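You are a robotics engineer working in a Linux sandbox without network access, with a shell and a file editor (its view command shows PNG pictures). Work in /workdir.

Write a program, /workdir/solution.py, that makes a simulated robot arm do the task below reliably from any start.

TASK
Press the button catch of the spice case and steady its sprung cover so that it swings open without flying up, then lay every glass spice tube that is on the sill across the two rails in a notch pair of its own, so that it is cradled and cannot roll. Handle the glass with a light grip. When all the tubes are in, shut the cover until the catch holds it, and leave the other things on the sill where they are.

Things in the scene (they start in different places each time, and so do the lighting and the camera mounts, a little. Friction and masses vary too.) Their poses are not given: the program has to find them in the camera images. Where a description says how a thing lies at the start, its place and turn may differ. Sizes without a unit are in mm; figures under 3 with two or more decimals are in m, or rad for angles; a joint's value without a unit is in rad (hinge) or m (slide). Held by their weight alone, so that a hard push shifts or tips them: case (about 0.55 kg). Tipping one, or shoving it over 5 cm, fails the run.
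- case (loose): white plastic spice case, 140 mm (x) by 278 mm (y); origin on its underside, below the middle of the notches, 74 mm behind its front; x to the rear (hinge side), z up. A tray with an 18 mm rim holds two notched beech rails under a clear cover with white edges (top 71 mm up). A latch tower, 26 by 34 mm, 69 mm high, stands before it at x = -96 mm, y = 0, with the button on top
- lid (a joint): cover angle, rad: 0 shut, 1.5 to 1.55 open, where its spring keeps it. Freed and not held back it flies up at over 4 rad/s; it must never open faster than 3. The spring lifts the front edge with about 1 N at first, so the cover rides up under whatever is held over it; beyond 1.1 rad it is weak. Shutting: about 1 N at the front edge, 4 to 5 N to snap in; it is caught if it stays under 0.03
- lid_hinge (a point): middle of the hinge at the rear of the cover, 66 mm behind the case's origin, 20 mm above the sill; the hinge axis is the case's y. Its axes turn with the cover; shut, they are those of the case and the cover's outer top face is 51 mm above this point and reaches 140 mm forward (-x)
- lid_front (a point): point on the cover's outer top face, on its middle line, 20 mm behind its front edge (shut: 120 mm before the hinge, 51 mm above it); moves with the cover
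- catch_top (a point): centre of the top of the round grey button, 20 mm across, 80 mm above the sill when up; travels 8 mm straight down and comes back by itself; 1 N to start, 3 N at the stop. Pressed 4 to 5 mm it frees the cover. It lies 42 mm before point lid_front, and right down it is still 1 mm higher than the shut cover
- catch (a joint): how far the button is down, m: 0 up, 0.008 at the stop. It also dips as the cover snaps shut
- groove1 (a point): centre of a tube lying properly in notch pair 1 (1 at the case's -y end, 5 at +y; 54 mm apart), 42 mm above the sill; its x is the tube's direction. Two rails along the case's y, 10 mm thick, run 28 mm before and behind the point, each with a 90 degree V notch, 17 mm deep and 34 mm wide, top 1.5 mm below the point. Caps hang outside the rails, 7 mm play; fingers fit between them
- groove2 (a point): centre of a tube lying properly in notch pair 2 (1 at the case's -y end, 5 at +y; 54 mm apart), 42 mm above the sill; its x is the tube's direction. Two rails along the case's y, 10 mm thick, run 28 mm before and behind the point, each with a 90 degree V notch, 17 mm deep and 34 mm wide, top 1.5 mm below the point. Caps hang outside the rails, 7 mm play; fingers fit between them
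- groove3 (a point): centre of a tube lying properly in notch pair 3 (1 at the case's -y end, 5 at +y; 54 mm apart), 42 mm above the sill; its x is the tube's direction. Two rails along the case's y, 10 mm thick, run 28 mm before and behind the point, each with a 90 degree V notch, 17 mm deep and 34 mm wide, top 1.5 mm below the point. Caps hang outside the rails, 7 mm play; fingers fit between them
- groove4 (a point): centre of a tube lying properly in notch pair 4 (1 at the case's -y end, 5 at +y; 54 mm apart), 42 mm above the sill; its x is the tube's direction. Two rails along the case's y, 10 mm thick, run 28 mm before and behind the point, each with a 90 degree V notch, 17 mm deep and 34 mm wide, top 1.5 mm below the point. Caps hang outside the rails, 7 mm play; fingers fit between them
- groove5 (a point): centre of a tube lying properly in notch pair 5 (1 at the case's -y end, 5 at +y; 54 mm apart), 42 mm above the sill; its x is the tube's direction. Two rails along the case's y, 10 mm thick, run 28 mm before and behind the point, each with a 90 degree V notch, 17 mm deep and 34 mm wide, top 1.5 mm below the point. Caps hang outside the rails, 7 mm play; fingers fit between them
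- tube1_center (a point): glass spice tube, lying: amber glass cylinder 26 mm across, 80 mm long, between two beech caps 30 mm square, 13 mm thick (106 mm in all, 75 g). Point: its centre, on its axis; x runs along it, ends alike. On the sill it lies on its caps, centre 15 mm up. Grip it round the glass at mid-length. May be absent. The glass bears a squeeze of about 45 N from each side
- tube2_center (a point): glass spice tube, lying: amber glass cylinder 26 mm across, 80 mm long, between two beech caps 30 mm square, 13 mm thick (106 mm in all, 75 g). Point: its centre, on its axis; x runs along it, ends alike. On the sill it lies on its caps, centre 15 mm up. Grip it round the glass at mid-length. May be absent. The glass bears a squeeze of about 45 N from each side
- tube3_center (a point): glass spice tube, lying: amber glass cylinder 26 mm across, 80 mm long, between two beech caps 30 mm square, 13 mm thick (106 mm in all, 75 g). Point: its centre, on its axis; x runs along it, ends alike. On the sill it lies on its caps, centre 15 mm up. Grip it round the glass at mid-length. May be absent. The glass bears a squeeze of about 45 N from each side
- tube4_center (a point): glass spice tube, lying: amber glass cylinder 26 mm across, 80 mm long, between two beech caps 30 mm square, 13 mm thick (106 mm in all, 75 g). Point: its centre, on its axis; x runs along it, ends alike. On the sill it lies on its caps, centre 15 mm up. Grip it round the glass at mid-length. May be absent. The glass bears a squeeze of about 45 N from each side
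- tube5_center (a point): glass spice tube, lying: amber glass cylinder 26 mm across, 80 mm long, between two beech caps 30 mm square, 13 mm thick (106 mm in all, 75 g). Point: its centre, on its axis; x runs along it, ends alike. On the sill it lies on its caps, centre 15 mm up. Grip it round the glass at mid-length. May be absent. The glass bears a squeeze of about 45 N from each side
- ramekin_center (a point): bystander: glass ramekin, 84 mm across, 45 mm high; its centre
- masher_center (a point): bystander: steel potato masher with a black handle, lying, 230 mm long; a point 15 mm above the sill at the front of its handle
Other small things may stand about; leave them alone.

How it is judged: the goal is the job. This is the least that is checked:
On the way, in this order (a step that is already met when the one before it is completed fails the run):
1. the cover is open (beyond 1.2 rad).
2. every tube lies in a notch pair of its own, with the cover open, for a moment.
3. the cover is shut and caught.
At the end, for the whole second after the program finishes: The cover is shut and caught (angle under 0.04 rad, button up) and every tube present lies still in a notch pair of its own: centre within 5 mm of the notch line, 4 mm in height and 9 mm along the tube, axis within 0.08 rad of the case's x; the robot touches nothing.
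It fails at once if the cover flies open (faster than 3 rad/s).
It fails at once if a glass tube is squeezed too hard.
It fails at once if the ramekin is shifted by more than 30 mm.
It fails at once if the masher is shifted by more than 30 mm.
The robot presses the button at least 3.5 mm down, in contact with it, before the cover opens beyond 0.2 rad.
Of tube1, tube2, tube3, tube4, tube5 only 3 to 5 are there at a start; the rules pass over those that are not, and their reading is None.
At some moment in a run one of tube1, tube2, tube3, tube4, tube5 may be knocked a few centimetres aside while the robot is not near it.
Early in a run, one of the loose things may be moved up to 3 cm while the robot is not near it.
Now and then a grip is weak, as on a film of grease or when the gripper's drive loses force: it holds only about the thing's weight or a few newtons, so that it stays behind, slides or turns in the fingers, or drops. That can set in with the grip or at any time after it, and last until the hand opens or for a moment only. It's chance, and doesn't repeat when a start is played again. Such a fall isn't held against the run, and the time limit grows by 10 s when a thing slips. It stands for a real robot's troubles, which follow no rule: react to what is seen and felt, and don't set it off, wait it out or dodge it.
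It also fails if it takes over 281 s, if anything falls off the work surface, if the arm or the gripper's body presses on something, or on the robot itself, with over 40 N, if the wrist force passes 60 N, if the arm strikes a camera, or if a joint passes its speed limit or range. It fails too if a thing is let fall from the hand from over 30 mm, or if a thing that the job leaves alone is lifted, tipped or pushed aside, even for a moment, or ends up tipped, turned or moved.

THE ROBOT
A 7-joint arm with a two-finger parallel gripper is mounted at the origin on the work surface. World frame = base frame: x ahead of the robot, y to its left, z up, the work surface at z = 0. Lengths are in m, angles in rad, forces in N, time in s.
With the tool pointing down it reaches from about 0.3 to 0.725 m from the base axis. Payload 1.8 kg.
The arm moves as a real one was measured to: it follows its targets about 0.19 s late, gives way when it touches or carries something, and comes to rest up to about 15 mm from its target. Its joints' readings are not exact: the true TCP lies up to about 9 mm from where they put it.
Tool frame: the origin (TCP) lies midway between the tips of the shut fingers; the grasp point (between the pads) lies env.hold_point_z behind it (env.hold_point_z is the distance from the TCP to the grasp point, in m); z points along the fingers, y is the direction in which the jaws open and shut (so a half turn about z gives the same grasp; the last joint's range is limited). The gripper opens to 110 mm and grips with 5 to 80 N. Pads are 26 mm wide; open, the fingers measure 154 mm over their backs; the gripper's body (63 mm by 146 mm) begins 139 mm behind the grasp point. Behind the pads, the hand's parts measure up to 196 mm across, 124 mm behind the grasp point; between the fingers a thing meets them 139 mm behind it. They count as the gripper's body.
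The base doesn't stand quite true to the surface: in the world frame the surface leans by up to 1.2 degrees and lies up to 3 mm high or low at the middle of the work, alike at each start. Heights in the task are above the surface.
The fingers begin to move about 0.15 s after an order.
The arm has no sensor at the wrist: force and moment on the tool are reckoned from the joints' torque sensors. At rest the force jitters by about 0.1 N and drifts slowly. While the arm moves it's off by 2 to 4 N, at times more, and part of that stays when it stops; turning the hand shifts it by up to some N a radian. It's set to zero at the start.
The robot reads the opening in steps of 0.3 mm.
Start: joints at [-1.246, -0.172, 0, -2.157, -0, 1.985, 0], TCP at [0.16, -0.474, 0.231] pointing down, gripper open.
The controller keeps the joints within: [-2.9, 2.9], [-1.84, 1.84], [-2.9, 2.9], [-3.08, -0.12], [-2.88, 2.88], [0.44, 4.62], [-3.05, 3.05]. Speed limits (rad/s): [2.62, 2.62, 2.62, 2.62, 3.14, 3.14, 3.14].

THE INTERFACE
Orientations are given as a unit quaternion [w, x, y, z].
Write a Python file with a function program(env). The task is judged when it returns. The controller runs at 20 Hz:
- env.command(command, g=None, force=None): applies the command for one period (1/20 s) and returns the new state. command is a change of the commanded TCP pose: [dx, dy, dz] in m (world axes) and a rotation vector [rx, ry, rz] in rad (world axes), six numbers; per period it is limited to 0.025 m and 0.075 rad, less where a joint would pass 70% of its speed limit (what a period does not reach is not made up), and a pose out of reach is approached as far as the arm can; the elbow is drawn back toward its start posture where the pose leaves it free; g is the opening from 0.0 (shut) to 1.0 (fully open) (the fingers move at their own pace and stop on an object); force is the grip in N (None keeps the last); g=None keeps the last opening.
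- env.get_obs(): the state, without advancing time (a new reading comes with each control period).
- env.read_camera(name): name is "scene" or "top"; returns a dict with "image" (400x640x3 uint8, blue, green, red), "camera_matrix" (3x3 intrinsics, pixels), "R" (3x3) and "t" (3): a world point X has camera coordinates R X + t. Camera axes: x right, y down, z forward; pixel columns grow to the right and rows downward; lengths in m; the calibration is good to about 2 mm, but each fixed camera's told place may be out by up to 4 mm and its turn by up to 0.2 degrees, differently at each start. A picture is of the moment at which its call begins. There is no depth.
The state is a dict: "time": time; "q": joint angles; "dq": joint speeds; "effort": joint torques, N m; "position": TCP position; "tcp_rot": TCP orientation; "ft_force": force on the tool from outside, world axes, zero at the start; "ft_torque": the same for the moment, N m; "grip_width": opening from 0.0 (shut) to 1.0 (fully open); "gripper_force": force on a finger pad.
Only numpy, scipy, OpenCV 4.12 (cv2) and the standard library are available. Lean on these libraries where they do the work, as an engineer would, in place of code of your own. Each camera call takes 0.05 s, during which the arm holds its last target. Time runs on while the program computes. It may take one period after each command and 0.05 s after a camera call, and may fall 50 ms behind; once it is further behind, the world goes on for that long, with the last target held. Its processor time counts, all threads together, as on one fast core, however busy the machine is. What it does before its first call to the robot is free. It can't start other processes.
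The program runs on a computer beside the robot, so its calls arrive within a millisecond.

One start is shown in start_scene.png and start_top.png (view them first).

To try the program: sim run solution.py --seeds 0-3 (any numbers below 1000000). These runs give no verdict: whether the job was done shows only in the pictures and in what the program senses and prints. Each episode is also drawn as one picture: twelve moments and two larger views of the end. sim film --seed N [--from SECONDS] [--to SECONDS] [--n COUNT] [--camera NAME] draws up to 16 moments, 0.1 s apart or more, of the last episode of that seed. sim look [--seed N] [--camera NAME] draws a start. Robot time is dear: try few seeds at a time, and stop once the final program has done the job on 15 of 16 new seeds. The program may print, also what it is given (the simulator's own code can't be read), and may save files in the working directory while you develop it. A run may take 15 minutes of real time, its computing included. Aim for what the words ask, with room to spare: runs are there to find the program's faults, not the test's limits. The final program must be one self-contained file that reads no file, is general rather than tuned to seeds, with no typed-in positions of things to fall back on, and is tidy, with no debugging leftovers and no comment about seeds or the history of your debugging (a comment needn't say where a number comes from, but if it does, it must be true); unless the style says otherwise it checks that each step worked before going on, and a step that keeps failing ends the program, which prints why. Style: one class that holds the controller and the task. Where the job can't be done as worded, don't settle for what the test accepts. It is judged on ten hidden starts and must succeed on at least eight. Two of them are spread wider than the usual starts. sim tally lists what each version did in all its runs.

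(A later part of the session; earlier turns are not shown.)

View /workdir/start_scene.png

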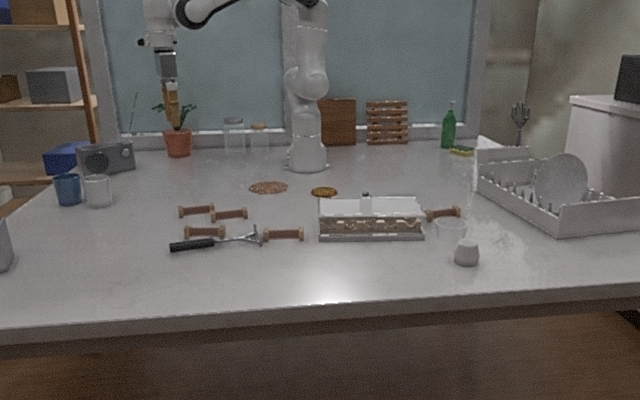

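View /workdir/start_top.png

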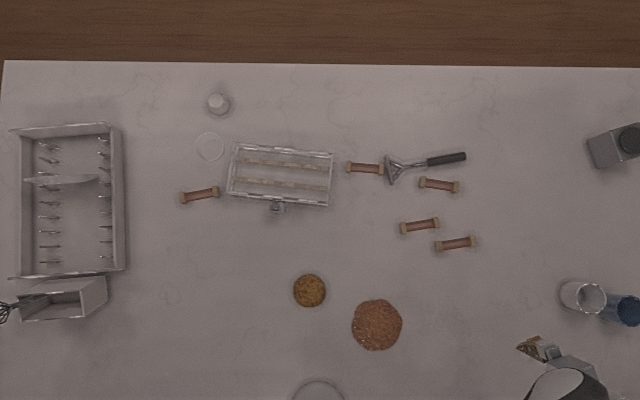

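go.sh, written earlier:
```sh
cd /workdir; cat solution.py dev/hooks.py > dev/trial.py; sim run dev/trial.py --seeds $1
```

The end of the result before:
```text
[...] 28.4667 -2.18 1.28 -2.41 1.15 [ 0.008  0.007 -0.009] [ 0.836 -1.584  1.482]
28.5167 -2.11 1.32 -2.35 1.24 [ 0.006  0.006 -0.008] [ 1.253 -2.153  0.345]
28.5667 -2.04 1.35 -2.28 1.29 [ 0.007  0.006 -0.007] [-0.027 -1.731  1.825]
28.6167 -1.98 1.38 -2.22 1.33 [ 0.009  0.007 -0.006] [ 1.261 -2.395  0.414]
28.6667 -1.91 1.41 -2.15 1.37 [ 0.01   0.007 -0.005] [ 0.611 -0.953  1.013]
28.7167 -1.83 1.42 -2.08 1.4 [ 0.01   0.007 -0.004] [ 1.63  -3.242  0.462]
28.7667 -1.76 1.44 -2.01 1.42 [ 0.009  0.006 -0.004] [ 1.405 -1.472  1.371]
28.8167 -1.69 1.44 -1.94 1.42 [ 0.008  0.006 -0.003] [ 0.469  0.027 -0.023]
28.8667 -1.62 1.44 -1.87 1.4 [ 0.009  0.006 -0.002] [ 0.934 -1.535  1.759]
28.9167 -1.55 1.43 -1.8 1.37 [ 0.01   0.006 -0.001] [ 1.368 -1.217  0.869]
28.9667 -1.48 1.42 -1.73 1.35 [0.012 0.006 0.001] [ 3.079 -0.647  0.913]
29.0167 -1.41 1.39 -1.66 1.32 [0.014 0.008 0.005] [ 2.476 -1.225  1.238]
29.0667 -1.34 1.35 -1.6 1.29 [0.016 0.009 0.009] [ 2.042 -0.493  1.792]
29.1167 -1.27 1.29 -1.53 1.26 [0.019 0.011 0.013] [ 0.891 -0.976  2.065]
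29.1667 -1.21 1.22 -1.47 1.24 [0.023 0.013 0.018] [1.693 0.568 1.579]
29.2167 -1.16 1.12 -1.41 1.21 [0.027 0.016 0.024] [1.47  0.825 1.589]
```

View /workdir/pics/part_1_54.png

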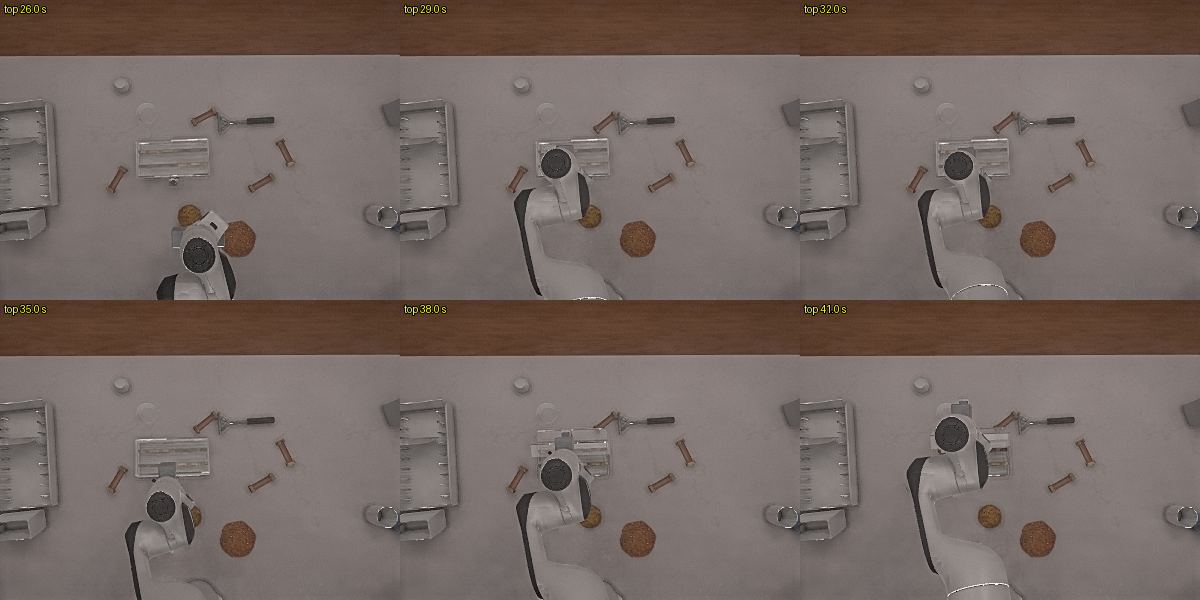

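```bash
cd /workdir; python3 - <<'E'
import pickle,glob,numpy as np,sys
sys.path.insert(0,'dev');from kin import *
np.set_printoptions(precision=3,suppress=True,linewidth=200)
L=pickle.load(open('data/run_0.00350.pkl','rb'))['log']
for o in L[-20:]:print(o['time'],o['e'],o['I'][:3],np.linalg.pinv(fk(o['q'])[2])@o['e'],o['effort'][[1,3,5]])
E
```

```text
28.2667 [ 0.009  0.007 -0.009 -0.012  0.015 -0.023] [ 0.004  0.004 -0.003] [0.011 0.072 0.005 0.038 0.015 0.012 0.025] [-15.075  25.322   3.546]
28.3167 [ 0.009  0.007 -0.009 -0.01   0.014 -0.023] [ 0.005  0.004 -0.003] [0.009 0.069 0.004 0.039 0.015 0.011 0.024] [-17.241  25.177   3.41 ]
28.3667 [ 0.009  0.008 -0.009 -0.008  0.012 -0.024] [ 0.005  0.005 -0.003] [0.008 0.066 0.004 0.039 0.016 0.01  0.023] [-19.286  25.488   3.136]
28.4167 [ 0.009  0.007 -0.009 -0.006  0.012 -0.024] [ 0.005  0.005 -0.004] [0.006 0.062 0.003 0.039 0.016 0.007 0.022] [-21.451  25.309   2.563]
28.4667 [ 0.008  0.007 -0.009 -0.006  0.014 -0.025] [ 0.006  0.006 -0.004] [0.005 0.058 0.002 0.039 0.016 0.001 0.021] [-23.361  24.695   1.631]
28.5167 [ 0.006  0.006 -0.008 -0.006  0.016 -0.025] [ 0.006  0.006 -0.004] [ 0.003  0.053  0.002  0.04   0.016 -0.007  0.019] [-26.467  25.326   1.886]
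28.5667 [ 0.007  0.006 -0.007 -0.005  0.012 -0.025] [ 0.006  0.006 -0.005] [ 0.002  0.049  0.001  0.04   0.014 -0.006  0.019] [-28.206  25.243   2.159]
28.6167 [ 0.009  0.007 -0.006 -0.001  0.004 -0.025] [ 0.007  0.007 -0.005] [0.001 0.044 0.001 0.038 0.013 0.    0.02 ] [-30.986  25.502   2.18 ]
28.6667 [ 0.01   0.007 -0.005  0.002 -0.003 -0.024] [ 0.007  0.007 -0.006] [0.001 0.04  0.001 0.036 0.011 0.005 0.02 ] [-32.825  25.348   2.014]
28.7167 [ 0.01   0.007 -0.004  0.003 -0.005 -0.024] [ 0.008  0.007 -0.006] [0.    0.036 0.001 0.034 0.011 0.005 0.019] [-34.714  25.111   1.756]
28.7667 [ 0.009  0.006 -0.004  0.004 -0.004 -0.023] [ 0.008  0.008 -0.006] [-0.     0.032  0.     0.032  0.01   0.003  0.018] [-35.075  23.395   1.229]
28.8167 [ 0.008  0.006 -0.003  0.004 -0.004 -0.022] [ 0.008  0.008 -0.007] [-0.001  0.029 -0.     0.031  0.01   0.002  0.017] [-37.215  23.596   1.218]
28.8667 [ 0.009  0.006 -0.002  0.005 -0.006 -0.02 ] [ 0.009  0.009 -0.007] [-0.001  0.026 -0.     0.029  0.009  0.003  0.015] [-37.746  23.009   1.203]
28.9167 [ 0.01   0.006 -0.001  0.007 -0.011 -0.018] [ 0.009  0.009 -0.007] [-0.001  0.023 -0.001  0.03   0.008  0.005  0.014] [-39.911  23.314   1.125]
28.9667 [ 0.012  0.006  0.001  0.01  -0.017 -0.017] [ 0.009  0.009 -0.007] [-0.002  0.02  -0.001  0.032  0.007  0.006  0.013] [-41.234  22.816   0.847]
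29.0167 [ 0.014  0.008  0.005  0.014 -0.023 -0.014] [ 0.01   0.01  -0.006] [-0.002  0.017 -0.001  0.036  0.007  0.007  0.011] [-42.415  22.87    0.83 ]
29.0667 [ 0.016  0.009  0.009  0.018 -0.03  -0.012] [ 0.01   0.01  -0.006] [-0.003  0.013 -0.     0.04   0.007  0.007  0.009] [-43.793  22.851   0.767]
29.1167 [ 0.019  0.011  0.013  0.025 -0.039 -0.009] [ 0.011  0.01  -0.006] [-0.003  0.009 -0.     0.046  0.008  0.008  0.006] [-44.665  22.875   0.777]
29.1667 [ 0.023  0.013  0.018  0.032 -0.049 -0.006] [ 0.011  0.011 -0.005] [-0.004  0.003  0.     0.051  0.008  0.01   0.003] [-46.353  22.882   0.619]
29.2167 [ 0.027  0.016  0.024  0.04  -0.061 -0.003] [ 0.011  0.011 -0.005] [-0.005 -0.003  0.001  0.056  0.008  0.013  0.001] [-47.458  22.87    0.55 ]
```

```bash
cd /workdir; PYTHONPATH=dev python3 - <<'E'
from ed import *
between("    @staticmethod\n    def within_reach","    def resting_pose","")
rep("""class SpiceCaseRobot:""",'''def elbow_bend(pose):
    """The angle between upper arm and forearm that a hand pose needs; 0 is at full stretch."""
    x, y, along = (to_sill(pose, (0, 0, TOOL_LENGTH)) - (0, 0, LINKS[0][1])) @ rotation(pose)
    span = np.hypot(np.hypot(x, y) - LINKS[6][0], along)
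    upper, fore = np.hypot(LINKS[2][1], LINKS[3][0]), np.hypot(*LINKS[4][:2])
    return np.arccos(np.clip((span ** 2 - upper ** 2 - fore ** 2) / (2 * upper * fore), -1, 1))


class SpiceCaseRobot:''')
rep("if not self.within_reach(np.r_[pose[:2], top, pose[3:]]):","if elbow_bend(np.r_[pose[:2], top, pose[3:]]) < .5:")
rep("""        for share in self.ease(max(1.57 * length / speed, 1.4 * angle, np.sqrt(9 * length))):""","""        elbow = abs(elbow_bend(start + change) - elbow_bend(start))
        for share in self.ease(max(1.57 * length / speed, 1.4 * angle, 1.6 * elbow, np.sqrt(9 * length))):""")
rep("self.lag[:3]) > .035","self.lag[:3]) > .045")
rep("""    @staticmethod
    def tube_layers""","""    @staticmethod
    def tube_points(tube):
        \"\"\"Points along the edges of the box round a tube.\"\"\"
        return to_sill(tube, lattice(np.linspace(-TUBE_HALF, TUBE_HALF, 15), (-CAP_HALF, 0, CAP_HALF),
                                     (-CAP_HALF, CAP_HALF)))

    @staticmethod
    def tube_layers""")
rep("""            corners = np.vstack(sum(self.tube_layers(tube), []))
            above = np.vstack([corners + (0, 0, z) for z in (0, .03, .08)])
""","""            above = np.vstack([self.tube_points(tube) + (0, 0, z) for z in (0, .03, .08)])
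""")
rep("""    def holding(self):""","""    def way_out(self, grasp):
        \"\"\"The first part of a lift: up, and away from whatever lies close to the tube.\"\"\"
        body = np.vstack([to_sill(grasp.pose, self.hand_points(2 * GLASS_RADIUS)), self.tube_points(grasp.tube)])
        near = [box for box in self.obstacles(self.cover, grasp.tube) if self.clearance(body, [box]) < .05]

        def merit(lift):
            path = [lift * .25, lift * .5, lift, lift + (0, 0, .05), lift + (0, 0, .1)]
            rooms = [min(self.clearance(body + shift, near), .008) for shift in path]
            return sum(rooms) - .2 * np.linalg.norm(lift[:2])

        lifts = [np.array([0, 0, .04])]
        if grasp.tube[2] < CAP_HALF + .002 and merit(lifts[0]) < .038:
            lifts += [np.array([drift * np.cos(a), drift * np.sin(a), .04])
                      for drift in (.008, .02, .04) for a in np.arange(8) * np.pi / 4]
        return max(lifts, key=merit)

    def holding(self):""")
rep("""        self.opening = grasp.opening
""","""        self.opening, lift = grasp.opening, self.way_out(grasp)
""")
rep("        self.rise(self.pose[2] + .04, .06)\n","        self.move(self.pose + np.r_[lift, 0, 0, 0], .06)\n")
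rep("self.has_moved(sum(self.tube_layers(grasp.tube), []))","self.has_moved([self.tube_points(grasp.tube)])")
between("    def has_moved","    # ------------------------------------------------------------------ calibration",'''    def has_moved(self, things):
        """Whether any of some things (sets of points) has moved since the last survey."""
        view = self.photograph('scene')
        for points in things:
            window = self.window(view, [points], 2)[0]
            wider = tuple(slice(max(side.start - 2, 0), side.stop + 2) for side in window)
            match = cv2.matchTemplate(view.warm[wider], self.scene.warm[window], cv2.TM_CCOEFF_NORMED)
            if match.max() < .8 or match[2, 2] < match.max() - .01:
                return True
        return False

''')
rep("""        for attempt in range(4):
            # The far""","""        for attempt in range(4):
            self.clear_cover_side()
            # The far""")
rep("""            if attempt == 0 and self.has_moved(self.rail_solids(self.case)):""","""            tubes = [self.tube_points(tube) for tube in self.loose
                     if self.clearance(tube[None, :3], [self.cover_box(COVER_OPEN)]) < .13]
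            if attempt == 0 and self.has_moved([np.vstack(self.rail_solids(self.case))] + tubes):""")
rep("        self.clear_cover_side()\n        self.open_cover()","        self.open_cover()")
rep("np.array([.003, .003, .08])","np.array([.004, .004, .08])")
save()
t=open('dev/hooks.py').read()
t=t.replace("    hook('set_aside'","    hook('way_out',lambda s,r,g:r*1e3 if r[0] or r[1] else None)\n    hook('set_aside'")
open('dev/hooks.py','w').write(t)
E
sh dev/go.sh 13; sh dev/go.sh 54; sh dev/go.sh 0; sh dev/go.sh 5
```

```text
seed 13: ran (175.42 s, 2.12 s of it while the program computed)
  peaks (forces smoothed over 0.04 s; joint_speed as a share of its limit): {'wrist_N': 11.48, 'joint_speed': 0.44}
  printed:
    0.3 survey case [520.8 193.7  21.3] cover 0.00 in [] loose [[460, -350, 15, -293], [512, -268, 15, -912], [630, 342, 15, -1196], [641, -209, 15, 1062]] masher [ 699. -190. 5934.]
    6.6 lower calibrate True z 2.3 of -20.0 pad 4.3
    14.8 lower calibrate True z 1.3 of -20.0 pad 3.6
    23.0 lower calibrate True z -4.2 of -20.0 pad 3.2
    24.2 calibrate (array([-1.4, -1.7,  6.7, -8.5, 15.3, -1.6,  0. , -1.2, -0.3, -0.2,  0.3, -1.1, -0.1, -0.4,  8.8, -5.1, -0.1]), 3, 3)
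    27.1 survey case [518.5 193.2  21.1] cover 0.00 in [] loose [[459, -350, 15, -288], [510, -268, 15, -911], [628, 342, 15, -1199], [638, -209, 15, 1062]] masher [ 696. -190. 5934.]
    37.4 pick held [-0.2 11.   0.6] w 23.4 f 15.0 room 8 tilt [-15.   0.]
    43.9 lower lay_down False z 5.2 of 1.0 pad 15.0
    45.9 set_aside 
    47.7 survey case [518.5 193.4  21.6] cover 0.00 in [] loose [[434, -52, 15, -5], [459, -350, 15, -288], [510, -268, 15, -910], [638, -209, 15, 1062]] masher [ 696. -190. 5934.]
    54.8 lower open_cover True z 71.2 of 64.0 pad 3.1
    66.4 survey case [519.6 192.   20. ] cover 1.56 in [] loose [[434, -52, 15, -15], [459, -350, 15, -289], [510, -268, 15, -912], [644, -149, 15, 1053]] masher [ 696. -190. 5934.]
    77.0 pick held [ 0.2 12.7 -1.7] w 23.4 f 15.0 room 35 tilt [0. 0.]
    79.2 inspect [ 0.2 12.7 -1.7] fit [-2.4 -0.1 -0.1  0.4 -0.4] 0.01
    85.6 lower lay_down False z 28.6 of 26.3 pad 15.0
    89.8 survey case [519.6 192.7  20.5] cover 1.56 in [(2, 0.3, -0.2)] loose [[435, -52, 15, -6], [510, -268, 15, -911], [644, -149, 15, 1055]] masher [ 696. -190. 5934.]
    99.2 pick held [ 0.5 13.1 -2.5] w 23.4 f 15.0 room 66 tilt [0. 0.]
    101.8 inspect [ 0.5 13.1 -2.5] fit [-2.  -0.1 14.   1.  -0.9] 0.02
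    108.0 lower lay_down False z 29.1 of 25.9 pad 15.0
    112.0 survey case [519.7 193.1  22.2] cover 1.56 in [(0, 0.5, -0.4), (2, 0.1, -0.3)] loose [[510, -268, 15, -911], [644, -149, 15, 1054]] masher [ 696. -190. 5934.]
    121.5 pick held [ 0.5 13.1 -2.9] w 23.4 f 15.0 room 80 tilt [0. 0.]
    123.5 inspect [ 0.5 13.1 -2.9] fit [-2.4  0.5 -0.7  0.4 -0.1] 0.01
    129.8 lower lay_down False z 28.4 of 25.9 pad 15.0
    134.2 survey case [519.8 193.2  21.3] cover 1.56 in [(0, 0.5, -0.4), (2, 0.0, -0.5), (4, -0.1, 0.6)] loose [[644, -149, 15, 1053]] masher [ 696. -190. 5934.]
    144.0 pick held [ 0.7 13.1 -2. ] w 23.4 f 15.0 room 9 tilt [0. 0.]
    146.4 inspect [ 0.7 13.1 -2. ] fit [ -0.6   0.4 -15.2  -0.5   0.6] 0.02
    152.6 lower lay_down False z 28.3 of 25.9 pad 15.0
    156.7 survey case [519.9 193.4  21.8] cover 1.56 in [(0, 0.3, -0.2), (1, 1.1, 0.2), (2, -0.0, -0.3), (4, -0.2, 0.3)] loose [] masher [ 696. -190. 5934.]
    168.8 lower shut_cover True z 69.6 of 56.0 pad 5.6
    173.8 survey case [520.8 193.1  20.3] cover 0.00 in [(0, 0.1, 1.1), (1, 1.2, 0.6), (2, -0.0, 0.9), (4, -0.3, 0.6)] loose [] masher [ 696. -190. 5934.]
    Done: 4 of 4 tubes lie in notches, the cover is shut.
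    log 0.00350
seed 13 drawn, picture: /workdir/pics/film_15_13.png
1 run
seed 54: ran (178.4 s, 2.3 s of it while the program computed)
  peaks (forces smoothed over 0.04 s; joint_speed as a share of its limit): {'wrist_N': 11.94, 'joint_speed': 0.48}
  printed:
    0.3 survey case [544.1  90.   34.5] cover 0.00 in [] loose [[442, -261, 15, -1068], [462, 310, 15, -516], [562, -360, 15, 423], [711, -34, 15, -1078]] masher [ 674.  -89. 4817.]
    6.7 lower calibrate True z 3.1 of -20.0 pad 2.0
    14.5 lower calibrate True z 1.1 of -20.0 pad 3.3
    22.4 lower calibrate True z -3.3 of -20.0 pad 0.9
    23.6 calibrate (array([-2. ,  1.3,  3. , -7.4, 23. ,  1.3,  0. , -1. ,  1.5,  0.6, -0.7, -0.9,  0.3, -1.3,  5.9, -5.4,  0.4]), 3, 3)
    26.5 survey case [542.4  92.1  33.1] cover 0.00 in [] loose [[440, -259, 15, -1069], [460, 313, 15, -518], [560, -357, 15, 424], [709, -32, 15, -1077]] masher [ 672.  -87. 4817.]
    29.9 has_moved True
    32.8 survey case [542.4  92.1  33.1] cover 0.00 in [] loose [[440, -259, 15, -1068], [460, 313, 15, -518], [560, -357, 15, 427], [686, -38, 15, -892]] masher [ 672.  -89. 4817.]
    32.8 way_out [ 0. 40. 40.]
    43.1 pick held [ 5.7 13.2 -2.2] w 23.4 f 15.0 room 11 tilt [0. 0.]
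    49.0 lower lay_down False z 1.2 of -1.2 pad 15.0
    51.0 set_aside 
    53.2 survey case [542.4  92.   33.1] cover 0.00 in [] loose [[440, -259, 15, -1068], [460, 313, 15, -518], [507, -151, 15, -6], [560, -357, 15, 428]] masher [ 672.  -89. 4817.]
    59.9 lower open_cover True z 71.2 of 64.0 pad 3.6
    71.5 survey case [543.9  90.8  31.9] cover 1.56 in [] loose [[440, -258, 15, -1068], [460, 313, 15, -518], [507, -151, 15, -2], [560, -357, 15, 424]] masher [ 672.  -89. 4817.]
    81.1 pick held [ 0.5 13.3 -3. ] w 23.4 f 15.0 room 62 tilt [0. 0.]
    82.1 inspect [ 0.5 13.3 -3. ] fit [-1.6 -1.3 -5.9  4.4  3.6] 0.01
    88.4 lower lay_down False z 28.4 of 25.7 pad 15.0
    92.6 survey case [544.   91.6  31.9] cover 1.56 in [(2, 0.5, -0.0)] loose [[460, 313, 15, -518], [507, -151, 15, -6], [560, -357, 15, 428]] masher [ 672.  -89. 4817.]
    102.7 pick held [ 0.7 13.1 -2.5] w 23.4 f 15.0 room 113 tilt [0. 0.]
    104.6 inspect [ 0.7 13.1 -2.5] fit [-2.2  0.1  3.9  5.4  2.4] 0.02
    111.1 lower lay_down False z 28.3 of 25.9 pad 15.0
    115.2 survey case [544.   92.5  32.3] cover 1.56 in [(0, 0.6, -1.3), (2, 0.5, -0.7)] loose [[460, 313, 15, -519], [507, -151, 15, -5]] masher [ 672.  -89. 4817.]
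    125.0 pick held [-0.1 13.2 -0.6] w 23.4 f 15.0 room 49 tilt [0. 0.]
    126.8 inspect [ 1.  13.2 -0.6] fit [  5.1   0.8 -21.7   5.4   1.1] 0.03
    133.0 lower lay_down False z 28.7 of 25.8 pad 15.0
    137.3 survey case [544.   92.9  30.2] cover 1.56 in [(0, 0.8, -1.5), (2, 0.4, -1.0), (4, 1.5, 0.0)] loose [[507, -151, 15, -4]] masher [ 672.  -89. 4817.]
    146.7 pick held [ 0.5 13.2 -2.5] w 23.4 f 15.0 room 57 tilt [0. 0.]
    149.2 inspect [ 0.5 13.2 -2.5] fit [-1.7 -2.5 -8.6  3.8  3.5] 0.02
    155.5 lower lay_down False z 28.5 of 25.8 pad 15.0
    159.6 survey case [543.9  93.   29.7] cover 1.56 in [(0, 1.0, -1.3), (1, 0.3, -1.0), (2, 0.4, -0.9), (4, 1.5, 0.1)] loose [] masher [ 672.  -89. 4817.]
    171.8 lower shut_cover True z 69.6 of 56.0 pad 6.8
    176.8 survey case [545.2  92.1  33.2] cover 0.00 in [(0, 0.1, 0.0), (1, 0.4, 0.1), (2, -0.0, 0.4), (4, -0.4, 0.8)] loose [] masher [ 672.  -89. 4817.]
    Done: 4 of 4 tubes lie in notches, the cover is shut.
    log 0.01156
seed 54 drawn, picture: /workdir/pics/film_16_54.png
1 run
seed 0: ran (207.19 s, 3.79 s of it while the program computed)
  peaks (forces smoothed over 0.04 s; joint_speed as a share of its limit): {'wrist_N': 11.38, 'joint_speed': 0.5}
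  printed:
    0.3 survey case [ 481.1  201.4 -196. ] cover 0.00 in [] loose [[382, -342, 15, -1000], [501, 481, 15, -167], [508, -273, 15, -1089], [570, -387, 15, 954], [631, -285, 15, 1176]] masher [ 668. -238.  873.]
    6.8 lower calibrate True z 2.2 of -20.0 pad 4.2
    14.8 lower calibrate True z 2.1 of -20.0 pad 0.6
    19.0 sight_fingers False
    19.8 sight_fingers False
    23.6 lower calibrate True z -1.2 of -20.0 pad 2.0
    24.8 calibrate (array([ 0.6,  2.5,  5.3, -3.3,  6.7,  0.6, -0. , -2.1, -1.6, -0.1,  1.1, -1.6, -0.4, -0.1,  8.5, -3.8, -0.3]), 2, 3)
    27.6 survey case [ 477.5  199.9 -195.6] cover 0.00 in [] loose [[378, -346, 15, -998], [497, 478, 15, -171], [504, -276, 15, -1089], [566, -389, 15, 957], [627, -288, 15, 1176]] masher [ 663. -241.  873.]
    34.7 lower open_cover True z 70.8 of 64.0 pad 3.8
    46.6 survey case [ 480.6  196.  -192.2] cover 1.54 in [] loose [[378, -345, 15, -998], [497, 478, 15, -172], [504, -276, 15, -1090], [566, -389, 15, 954], [627, -288, 15, 1174]] masher [ 663. -241.  873.]
    57.0 pick held [ 0.5 13.1 -2.5] w 23.4 f 15.0 room 66 tilt [0. 0.]
    59.3 inspect [ 0.5 13.1 -2.5] fit [-3.  -0.6  1.7  1.   9.6] 0.01
    65.2 lower lay_down False z 28.3 of 25.9 pad 15.0
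    69.3 survey case [ 480.5  195.6 -192.5] cover 1.54 in [(2, -1.0, -0.8)] loose [[313, -342, 15, -994], [497, 478, 15, -172], [566, -389, 15, 955], [627, -288, 15, 1176]] masher [ 663. -241.  873.]
    79.5 pick held [ 0.6 13.2 -3. ] w 23.4 f 15.0 room inf tilt [0. 0.]
    81.9 inspect [ 0.6 13.2 -3. ] fit [-1.6  0.4  6.5 -0.1  9.3] 0.01
    88.7 lower lay_down False z 27.7 of 25.8 pad 15.0
    92.6 survey case [ 480.6  195.9 -192.6] cover 1.54 in [(0, 0.2, -1.1), (2, -1.2, -1.3)] loose [[497, 478, 15, -171], [566, -389, 15, 955], [627, -288, 15, 1175]] masher [ 663. -241.  873.]
    103.2 pick held [ 0.8 13.  -2.4] w 23.4 f 15.0 room 93 tilt [0. 0.]
    105.5 inspect [ 0.9 13.  -2.4] fit [ 4.2 -0.7  2.1  0.2 11.4] 0.01
    111.4 lower lay_down False z 29.0 of 26.0 pad 15.0
    115.8 survey case [ 480.5  195.7 -192.9] cover 1.54 in [(0, 0.3, -0.9), (2, -1.1, -1.0), (4, -0.6, -0.4)] loose [[566, -389, 15, 954], [627, -288, 15, 1175]] masher [ 663. -241.  873.]
    126.8 pick held [-0.4 13.2  0.9] w 23.4 f 15.0 room 51 tilt [0. 0.]
    129.6 inspect [-0.4 13.2  0.9] fit [  3.5   4.  -34.2  -1.1   7.8] 0.04
    136.3 lower lay_down False z 27.6 of 25.8 pad 15.0
    140.3 survey case [ 480.7  195.7 -192. ] cover 1.54 in [(0, 0.0, -0.8), (1, 1.8, -0.7), (2, -1.5, -1.0), (4, -0.6, -0.4)] loose [[443, 171, 56, 1394], [627, -288, 15, 1175]] masher [ 663. -241.  873.]
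    146.2 lower pick True z 47.9 of 43.5 pad 0.6
    150.1 pick held None w 40.0 f 0.0 room -4 tilt [0. 0.]
    152.8 survey case [ 486.6  194.4 -166.5] cover 1.54 in [(0, -4.0, -0.6), (1, 4.3, -0.8), (2, -2.9, -0.8), (4, -1.1, -0.6)] loose [[441, 120, 56, 1426], [627, -288, 15, 1176]] masher [ 663. -241.  873.]
    161.6 pick held None w 40.0 f 0.0 room -2 tilt [0. 0.]
    164.2 survey case [ 490.1  194.4 -134.6] cover 1.54 in [(0, 5.6, -0.6), (1, 2.4, -0.5), (2, -4.5, -0.7), (4, -0.8, -0.5)] loose [[627, -288, 15, 1176]] masher [ 663. -241.  873.]
    164.2 way_out [-28.3 -28.3  40. ]
    174.6 pick held [-0.2 13.2  0.4] w 23.4 f 15.0 room 26 tilt [0. 0.]
    177.3 inspect [ 0.2 13.2  0.4] fit [  4.4   3.7 -25.7  -1.5   7.6] 0.05
    183.7 lower lay_down False z 27.8 of 25.8 pad 15.0
    188.0 survey case [ 490.1  194.5 -133.3] cover 1.54 in [(0, 5.5, -0.7), (1, 2.3, -0.6), (2, -4.5, -0.6), (3, 2.2, -0.7), (4, -0.6, -0.6)] loose [] masher [ 663. -238.  873.]
    200.3 lower shut_cover True z 69.4 of 56.0 pad 7.4
    205.5 survey case [ 491.3  195.7 -137.2] cover 0.00 in [(0, 4.5, -1.2), (1, 1.3, -1.4), (2, -4.4, -1.4), (3, 1.5, -1.3), (4, -1.4, -1.8)] loose [] masher [ 663. -238.  873.]
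    Done: 5 of 5 tubes lie in notches, the cover is shut.
    log 0.01778
seed 0 drawn, picture: /workdir/pics/film_17_0.png
1 run
seed 5: ran (202.02 s, 3.52 s of it while the program computed)
  peaks (forces smoothed over 0.04 s; joint_speed as a share of its limit): {'wrist_N': 10.36, 'joint_speed': 0.61}
  printed:
    0.3 survey case [491.9 195.  -89.9] cover 0.00 in [] loose [[432, -456, 15, -352], [455, -75, 15, 250], [485, -213, 15, 998], [510, -381, 15, 1523], [615, 345, 15, -831]] masher [ 642. -159. 5969.]
    6.8 lower calibrate True z 3.0 of -20.0 pad 2.0
    15.2 lower calibrate True z 0.1 of -20.0 pad 1.5
    23.4 lower calibrate True z -5.1 of -20.0 pad 3.7
    24.6 calibrate (array([-1.2, -0.3,  4.5, -8.7, 14.7, -2.9,  0. , -0.1, -0.3,  0.4,  0.4, -0.3, -0.1, -1.3,  7.9, -5.9, -0.1]), 3, 3)
    27.5 survey case [491.9 195.3 -89.7] cover 0.00 in [] loose [[431, -456, 15, -349], [454, -76, 15, 249], [485, -214, 15, 997], [510, -382, 15, 1525], [615, 344, 15, -831]] masher [ 642. -159. 5969.]
    37.8 pick held [-4.8 10.4 -0.6] w 23.4 f 11.0 room 9 tilt [-15.   0.]
    44.8 lower lay_down False z 2.3 of 1.6 pad 11.0
    46.8 set_aside 
    48.9 survey case [491.9 195.4 -89.7] cover 0.00 in [] loose [[379, -186, 15, -8], [432, -457, 15, -349], [455, -76, 15, 248], [485, -214, 15, 998], [510, -382, 15, 1524]] masher [ 642. -159. 5969.]
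    55.9 lower open_cover True z 70.5 of 64.0 pad 3.1
    67.6 survey case [494.7 192.9 -92.1] cover 1.56 in [] loose [[380, -186, 15, -12], [431, -456, 15, -350], [455, -76, 15, 254], [505, -248, 15, 1000], [510, -382, 15, 1525]] masher [ 640. -165. 6004.]
    78.0 pick held [ 0.7 12.8 -2.3] w 23.1 f 15.0 room 43 tilt [0. 0.]
    80.6 inspect [ 0.7 12.8 -2.3] fit [-1.6  1.4  5.1 -2.3  2.6] 0.01
    86.9 lower lay_down False z 29.0 of 26.2 pad 15.0
    91.1 survey case [494.9 193.5 -91. ] cover 1.56 in [(2, 1.2, 0.1)] loose [[432, -456, 15, -349], [454, -76, 15, 248], [505, -248, 15, 999], [510, -382, 15, 1525]] masher [ 642. -159. 5969.]
    101.5 pick held [ 0.8 13.2 -3.6] w 23.1 f 15.0 room 36 tilt [0. 0.]
    103.5 inspect [ 0.8 13.2 -3.6] fit [-1.2  0.3  0.5 -2.7  4.7] 0.00
    109.8 lower lay_down False z 28.1 of 25.8 pad 15.0
    113.7 survey case [495.  194.4 -90.1] cover 1.56 in [(0, 1.6, -0.3), (2, 1.2, -0.7)] loose [[455, -76, 15, 249], [505, -248, 15, 999], [510, -382, 15, 1524]] masher [ 642. -159. 5969.]
    123.1 pick held [ 0.6 13.2 -2.7] w 23.1 f 15.0 room 84 tilt [0. 0.]
    125.3 inspect [ 0.6 13.2 -2.7] fit [ -0.7  -1.5 -10.4  -0.9   5.8] 0.02
    131.8 lower lay_down False z 28.7 of 25.8 pad 15.0
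    136.2 survey case [495.2 195.4 -92. ] cover 1.56 in [(0, 1.6, -0.4), (2, 1.1, -0.4), (4, 0.1, 0.2)] loose [[505, -248, 15, 999], [510, -382, 15, 1525]] masher [ 642. -159. 5969.]
    146.6 pick held [-0.3 13.1  0.7] w 23.1 f 15.0 room 50 tilt [0. 0.]
    148.5 inspect [-0.3 13.1  0.7] fit [ 1.4 -1.1 -7.  -1.6  5.3] 0.01
    155.0 lower lay_down False z 29.1 of 25.9 pad 15.0
    159.0 survey case [495.4 195.7 -88.7] cover 1.56 in [(0, 1.2, 0.0), (1, 2.7, -0.1), (2, 0.8, -0.4), (4, 0.4, 0.3)] loose [[510, -382, 15, 1524]] masher [ 642. -159. 5969.]
    169.3 pick held [ 0.3 13.1 -0.2] w 23.1 f 15.0 room inf tilt [0. 0.]
    171.6 inspect [ 0.3 13.1 -0.2] fit [ -0.1   0.4 -10.9  -1.5   4.6] 0.01
    178.3 lower lay_down False z 28.3 of 25.9 pad 15.0
    182.6 survey case [495.7 195.6 -91.6] cover 1.56 in [(0, 1.3, 0.4), (1, 2.5, 0.3), (2, 0.5, -0.1), (3, 1.6, 0.4), (4, -0.3, 0.4)] loose [] masher [ 642. -159. 5969.]
    195.1 lower shut_cover True z 67.6 of 56.0 pad 5.1
    200.3 survey case [497.2 198.7 -95.7] cover 0.00 in [(0, 1.6, -1.9), (1, 2.8, -2.1), (2, 1.0, -2.0), (3, 1.4, -2.4), (4, -0.4, -2.5)] loose [] masher [ 640. -159. 5969.]
    Done: 5 of 5 tubes lie in notches, the cover is shut.
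    log 0.00993
seed 5 drawn, picture: /workdir/pics/film_18_5.png
1 run
```

```bash
cd /workdir; OMP_NUM_THREADS=1 python3 dev/t9.py 0.01778; sed -i 's/        P,g,M=r.dbg;/        P,g,M=getattr(r,"dbg",(r.project(r.projection(r.photograph("top")),r.hand_pose()[None,:3]),[],[]));/' dev/t4.py; python3 dev/t4.py 0.01778 0.00993 0.01156 0.01164 0.03022
```

View /workdir/data/a.png

```text
data/run_0.01778.pkl
   5 0 [0.79 0.84 0.86 0.87 0.87] false 0.67 fit 0.10 0.03 cover 0.00 [0.063 0.031] mash 0.80
   5 0 [0.79 0.84 0.86 0.87 0.87] false 0.67 fit 0.05 0.03 cover 1.54 [0.061 0.136] mash 0.79
   5 1 [0.79 0.8  0.84 0.86 0.87] false 0.67 fit 0.05 0.07 cover 1.54 [0.061 0.135] mash 0.80
   5 2 [0.79 0.79 0.8  0.84 0.86] false 0.67 fit 0.06 0.06 cover 1.54 [0.061 0.136] mash 0.79
   5 3 [0.79 0.79 0.8  0.8  0.84] false 0.67 fit 0.06 0.07 cover 1.54 [0.061 0.135] mash 0.80
   6 4 [0.68 0.77 0.79 0.8  0.81 0.83] false 0.64 fit 0.14 0.15 cover 1.54 [0.062 0.134] mash 0.80
   6 4 [0.67 0.76 0.78 0.8  0.82 0.83] false 0.63 fit 0.13 0.14 cover 1.54 [0.063 0.144] mash 0.79
   5 4 [0.76 0.77 0.8  0.83 0.83] false 0.64 fit 0.09 0.07 cover 1.54 [0.059 0.14 ] mash 0.79
   5 5 [0.76 0.77 0.77 0.78 0.83] false 0.64 fit 0.11 0.07 cover 1.54 [0.059 0.141] mash 0.81
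   5 5 [0.71 0.72 0.73 0.74 0.76] false 0.58 fit 0.14 0.08 cover 0.00 [0.067 0.031] mash 0.81
[-3.538 -2.149] -0.27 61 good 1.00 mad 0.10 0.116701484
[ 1.15  -0.462] -0.22 59 good 1.00 mad 0.21 0.12365632
[-3.838 -0.643] -0.25 61 good 1.00 mad 0.10 0.12672529
[ 0.749 -0.561] -0.04 59 good 1.00 mad 0.23 0.1360291
[0.388 2.166] -0.31 64 good 1.00 mad 0.18 0.12237179
[-2.198 -2.391] -0.35 60 good 1.00 mad 0.13 0.09323024
[ 1.402 -0.155] 0.25 58 good 0.78 mad 0.09 0.087394595
[0.801 3.21 ] -0.59 62 good 0.98 mad 0.17 0.09284818
[-4.954 -1.548] -0.66 60 good 0.97 mad 0.32 0.09519391
[ 1.115 -0.462] 0.04 58 good 1.00 mad 0.24 0.10003966
[0.66  0.555] -0.39 61 good 1.00 mad 0.13 0.13110635
[-1.705 -1.408] -0.23 60 good 0.85 mad 0.18 0.06126067
[-0.053  0.389] -0.27 59 good 1.00 mad 0.18 0.09888789
[2.009 1.92 ] -0.49 62 good 1.00 mad 0.21 0.113440424
```

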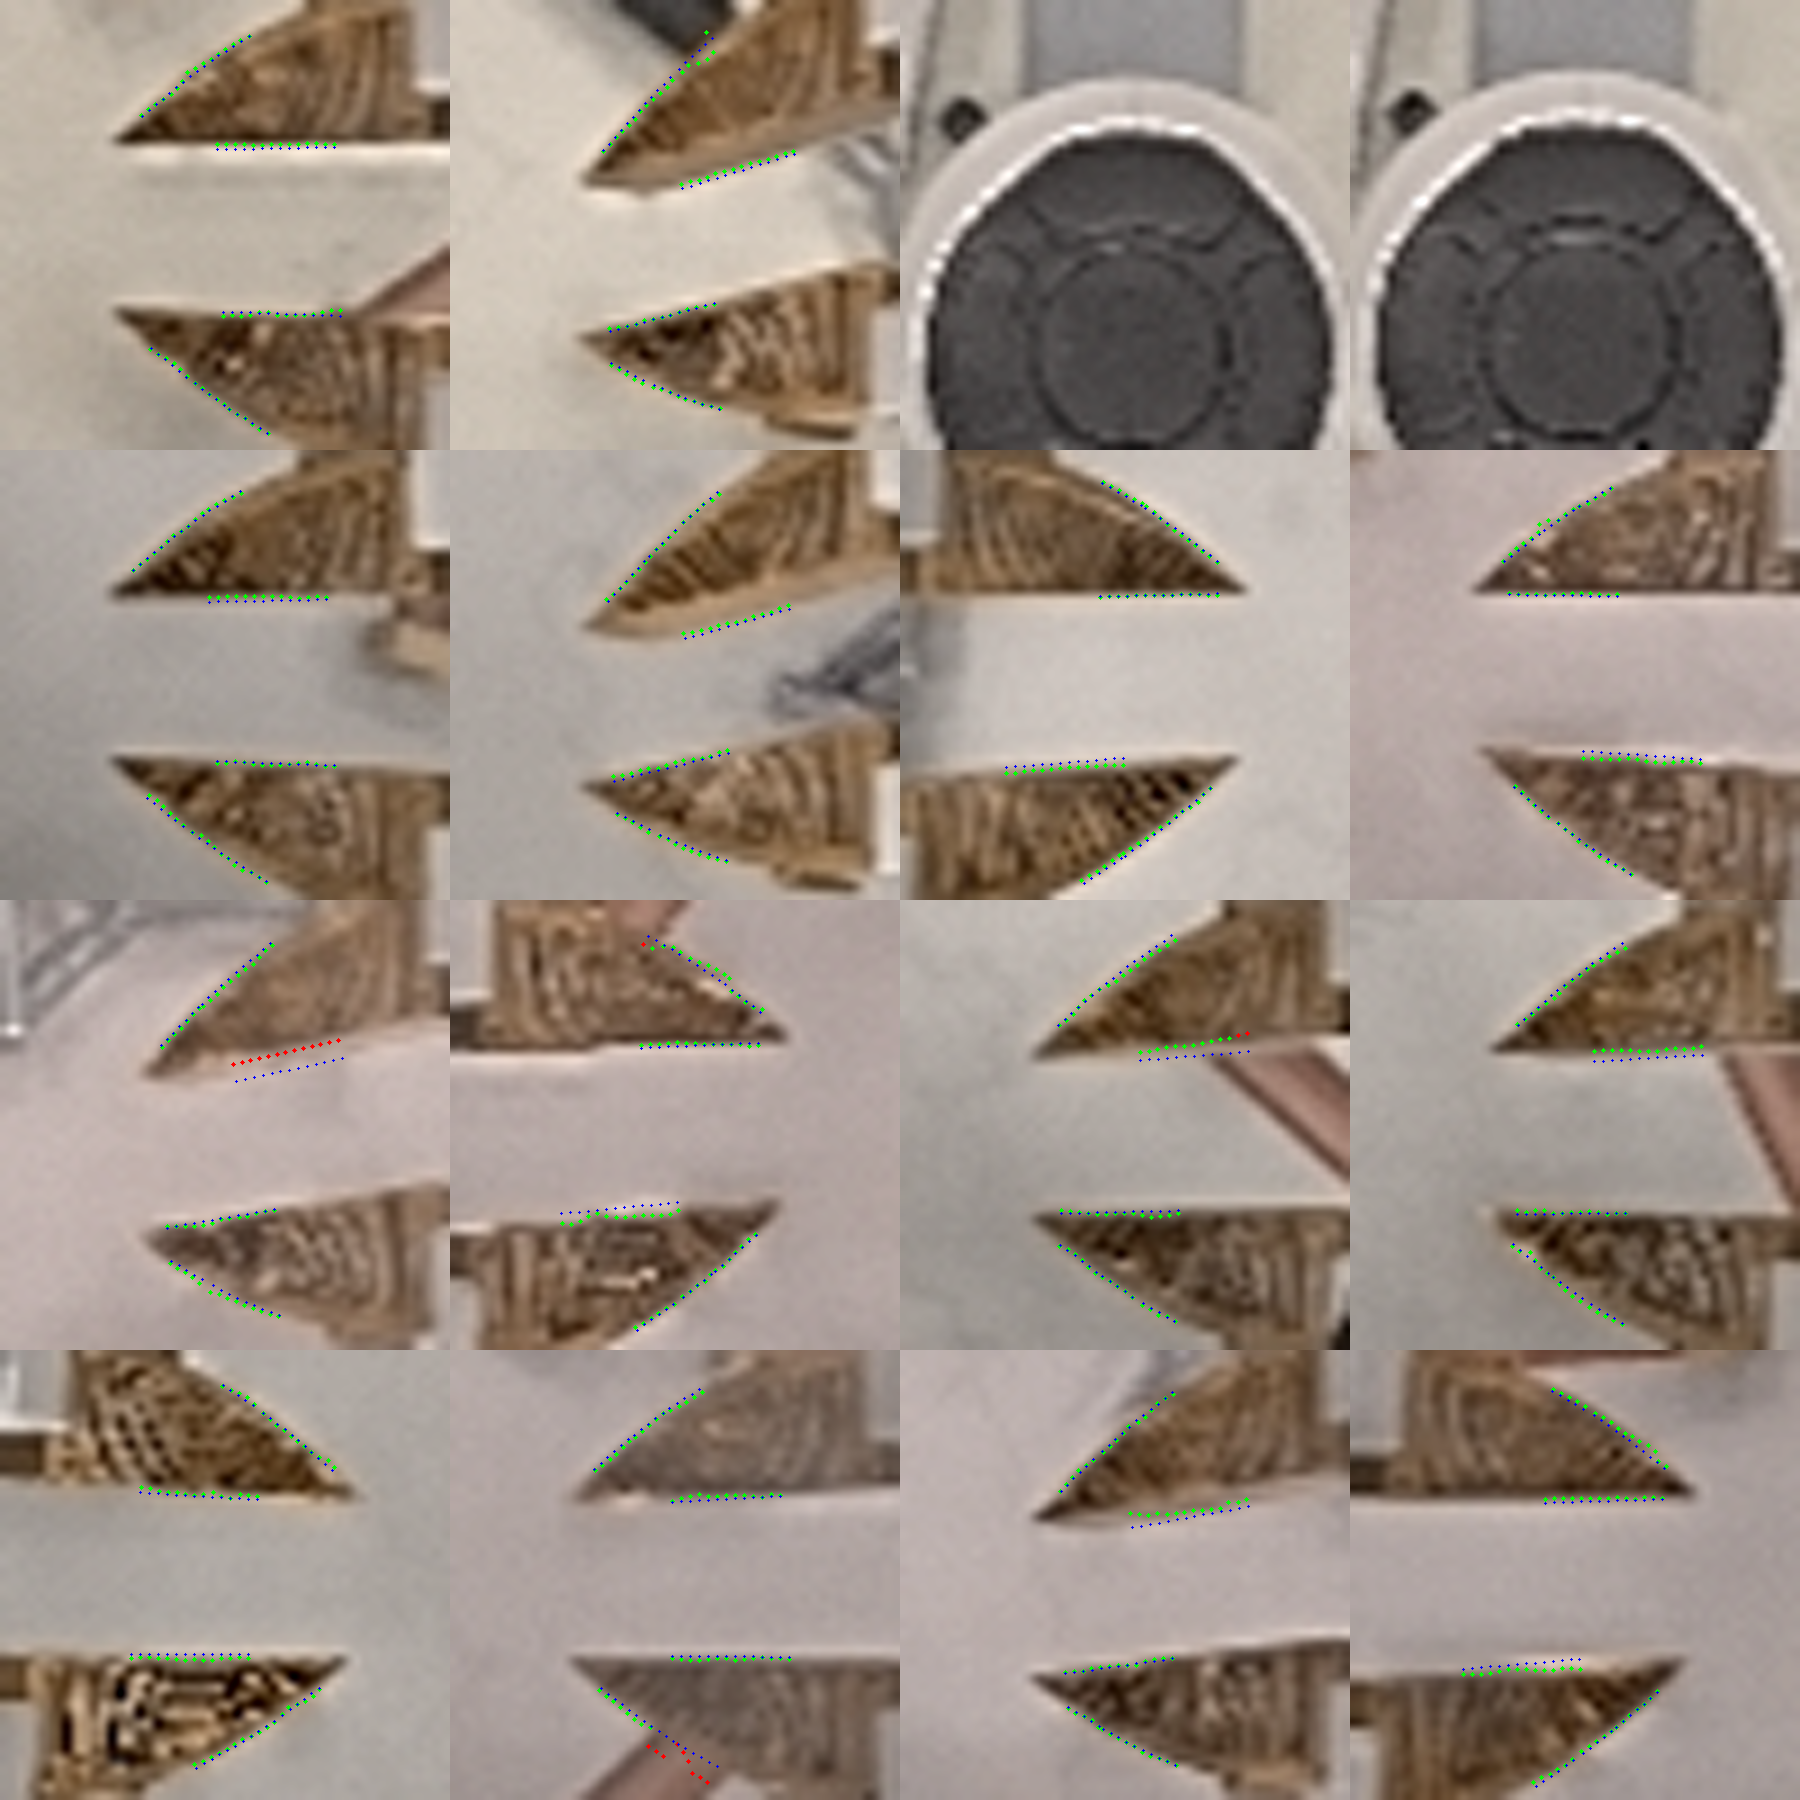

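```bash
cd /workdir; PYTHONPATH=dev python3 - <<'E'
from ed import *
rep("np.sign(-y) * (lean - abs(y) / 1.1)","np.copysign(lean - abs(y) / 1.1, -y)")
between("            if score < (.58","        return tubes\n","""            short = len(tubes) < self.tube_count
            if score < (.58 if lenient and short else .66) or (self.filled and not short):
                break
            tube = np.array([x, y, CAP_HALF + .005, heading, 0, 0])
            local = [to_local(other, tube[:3]) for other in tubes]
            if any(abs(u) < .09 and abs(v) < .024 for u, v, _ in local):
                continue
            # A row of caps along a rail looks like a tube lying across its neighbours.
            crossed = sum(self.clearance(self.tube_points(tube), [self.tube_box(other)]) < 0 for other in tubes)
            if lenient or crossed < 2 or not self.filled:
                tubes.append(tube)
""")
rep("""        half = np.array([TUBE_HALF, CAP_HALF, CAP_HALF])
        boxes += [(tube, -half, half) for tube in self.tubes if tube is not but]""","""        boxes += [self.tube_box(tube) for tube in self.tubes if tube is not but]""")
rep("""    def obstacles(self""","""    @staticmethod
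    def tube_box(tube):
        half = np.array([TUBE_HALF, CAP_HALF, CAP_HALF + .001])
        return tube, -half, half

    def obstacles(self""")
save()
E
OMP_NUM_THREADS=1 python3 dev/t9.py | awk '{print $1,$2}' | paste -sd' '
cat > dev/fault.py <<'E'

_ld=SpiceCaseRobot.lay_down;_n=[0]
def _lay(self,held,target):
    if target[2]>.03:
        _n[0]+=1
        if _n[0]==2:
            print('INJECT shifted release');_ld(self,held,target+[.014,0,0,0,0,0]);return 0
        if _n[0]==4:
            print('INJECT drop');self.move(self.pose+[.025,0,-.03,.35,0,0]);self.wait(.5);self.opening=.05;self.wait(.5);self.opening=0;self.wait(.5);return np.inf
    return _ld(self,held,target)
SpiceCaseRobot.lay_down=_lay
E
cat solution.py dev/fault.py dev/hooks.py > dev/trialf.py; sim run dev/trialf.py --seeds 9
```

```text
data/run_0.00315.pkl  5 0 5 0 5 1
seed 9: ran (130.41 s, 2.46 s of it while the program computed)
  peaks (forces smoothed over 0.04 s; joint_speed as a share of its limit): {'wrist_N': 8.38, 'joint_speed': 0.49}
  printed:
    0.3 survey case [571.9 122.6 110.1] cover 0.00 in [] loose [[354, -259, 15, -1405], [509, -299, 15, -668], [544, -421, 15, 876]] masher [ 672. -204. 6178.]
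    6.9 lower calibrate True z 4.0 of -20.0 pad 0.5
    15.0 lower calibrate True z 1.1 of -20.0 pad 0.8
    23.0 lower calibrate True z -4.0 of -20.0 pad 3.9
    24.2 calibrate (array([-0.9,  1.8,  5.4, -5.6, 13.1, -1.2,  0. , -3. , -0.5,  0.6,  0.6, -2.3, -0.2, -1. ,  7.9, -6.4, -0.8]), 3, 3)
    27.1 survey case [566.5 121.4 109.5] cover 0.00 in [] loose [[349, -261, 15, -1407], [503, -301, 15, -666], [539, -422, 15, 878]] masher [ 667. -207. 6178.]
    34.0 lower open_cover True z 71.3 of 64.0 pad 3.4
    45.5 survey case [567.5 121.9 108.1] cover 1.56 in [] loose [[349, -261, 15, -1407], [452, -257, 15, -670], [539, -422, 15, 878]] masher [ 667. -207. 6178.]
    55.2 pick held [ 0.6 13.2 -3. ] w 23.4 f 15.0 room 48 tilt [0. 0.]
    56.8 inspect [ 0.6 13.2 -3. ] fit [-0.9 -0.4 -3.6  1.3  0.8] 0.01
    63.1 lower lay_down False z 28.6 of 25.8 pad 15.0
    67.4 survey case [567.6 121.6 108.3] cover 1.56 in [(2, 1.5, 1.1)] loose [[349, -261, 15, -1404], [538, -422, 15, 876]] masher [ 667. -207. 6178.]
    77.9 pick held [-0.2 13.1  0.4] w 23.4 f 15.0 room 151 tilt [0. 0.]
    79.5 inspect [-0.2 13.1  0.4] fit [ 2.3 -0.2 -1.3  1.1  0.9] 0.03
    INJECT shifted release
    85.5 lower lay_down True z 36.3 of 25.9 pad 17.3
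    89.7 survey case [568.1 122.8 120.8] cover 1.56 in [(2, 0.9, 1.5)] loose [[349, -261, 15, -1406], [598, 18, 45, 119]] masher [ 667. -207. 6178.]
    95.4 lower pick True z 41.6 of 32.3 pad 1.9
    96.7 pick held None w 43.9 f 0.0 room -0 tilt [ 0.  15.9]
    99.3 survey case [568.1 122.8 120.9] cover 1.56 in [(2, 0.9, 1.5)] loose [[349, -261, 15, -1405], [598, 18, 45, 120]] masher [ 667. -207. 6178.]
    105.2 lower pick True z 41.9 of 32.3 pad 1.1
    106.5 pick held None w 43.9 f 0.0 room -0 tilt [ 0.  15.9]
    109.1 survey case [568.2 122.7 120.8] cover 1.56 in [(2, 0.9, 1.5)] loose [[349, -261, 15, -1404], [598, 18, 45, 119]] masher [ 667. -207. 6178.]
    115.4 lower pick True z 40.9 of 32.4 pad 4.4
    116.7 pick held None w 43.9 f 0.0 room -0 tilt [ 0.  15.9]
    119.3 survey case [568.1 122.8 120.8] cover 1.56 in [(2, 0.9, 1.4)] loose [[349, -261, 15, -1404], [598, 18, 45, 118]] masher [ 667. -207. 6178.]
    124.9 lower pick True z 41.6 of 32.3 pad 1.9
    126.2 pick held None w 43.9 f 0.0 room -0 tilt [ 0.  15.9]
    128.8 survey case [568.1 122.7 120.8] cover 1.56 in [(2, 0.9, 1.5)] loose [[349, -261, 15, -1404], [598, 18, 45, 119]] masher [ 667. -207. 6178.]
    Stopped: five tries in a row have put no tube in the case.
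    log 0.00077
seed 9 drawn, picture: /workdir/pics/film_19_9.png
1 run
Traceback (most recent call last):
  File "/workdir/dev/t9.py", line 18, in <module>
    print('  ',len(r.tubes),len(r.filled),np.round(sorted(f[k<.015,0].max() for k in d),2),'false %.2f'%f[d.min(0)>.03,0].max(),'fit %.2f %.2f'%(F[0],max(F[1:])),'cover %.2f'%r.cover,np.round(r.dbg,3),'mash %.2f'%L[-1][0,0])
                                                                                                          ~~~~~^^^
ValueError: zero-size array to reduction operation minimum which has no identity
```

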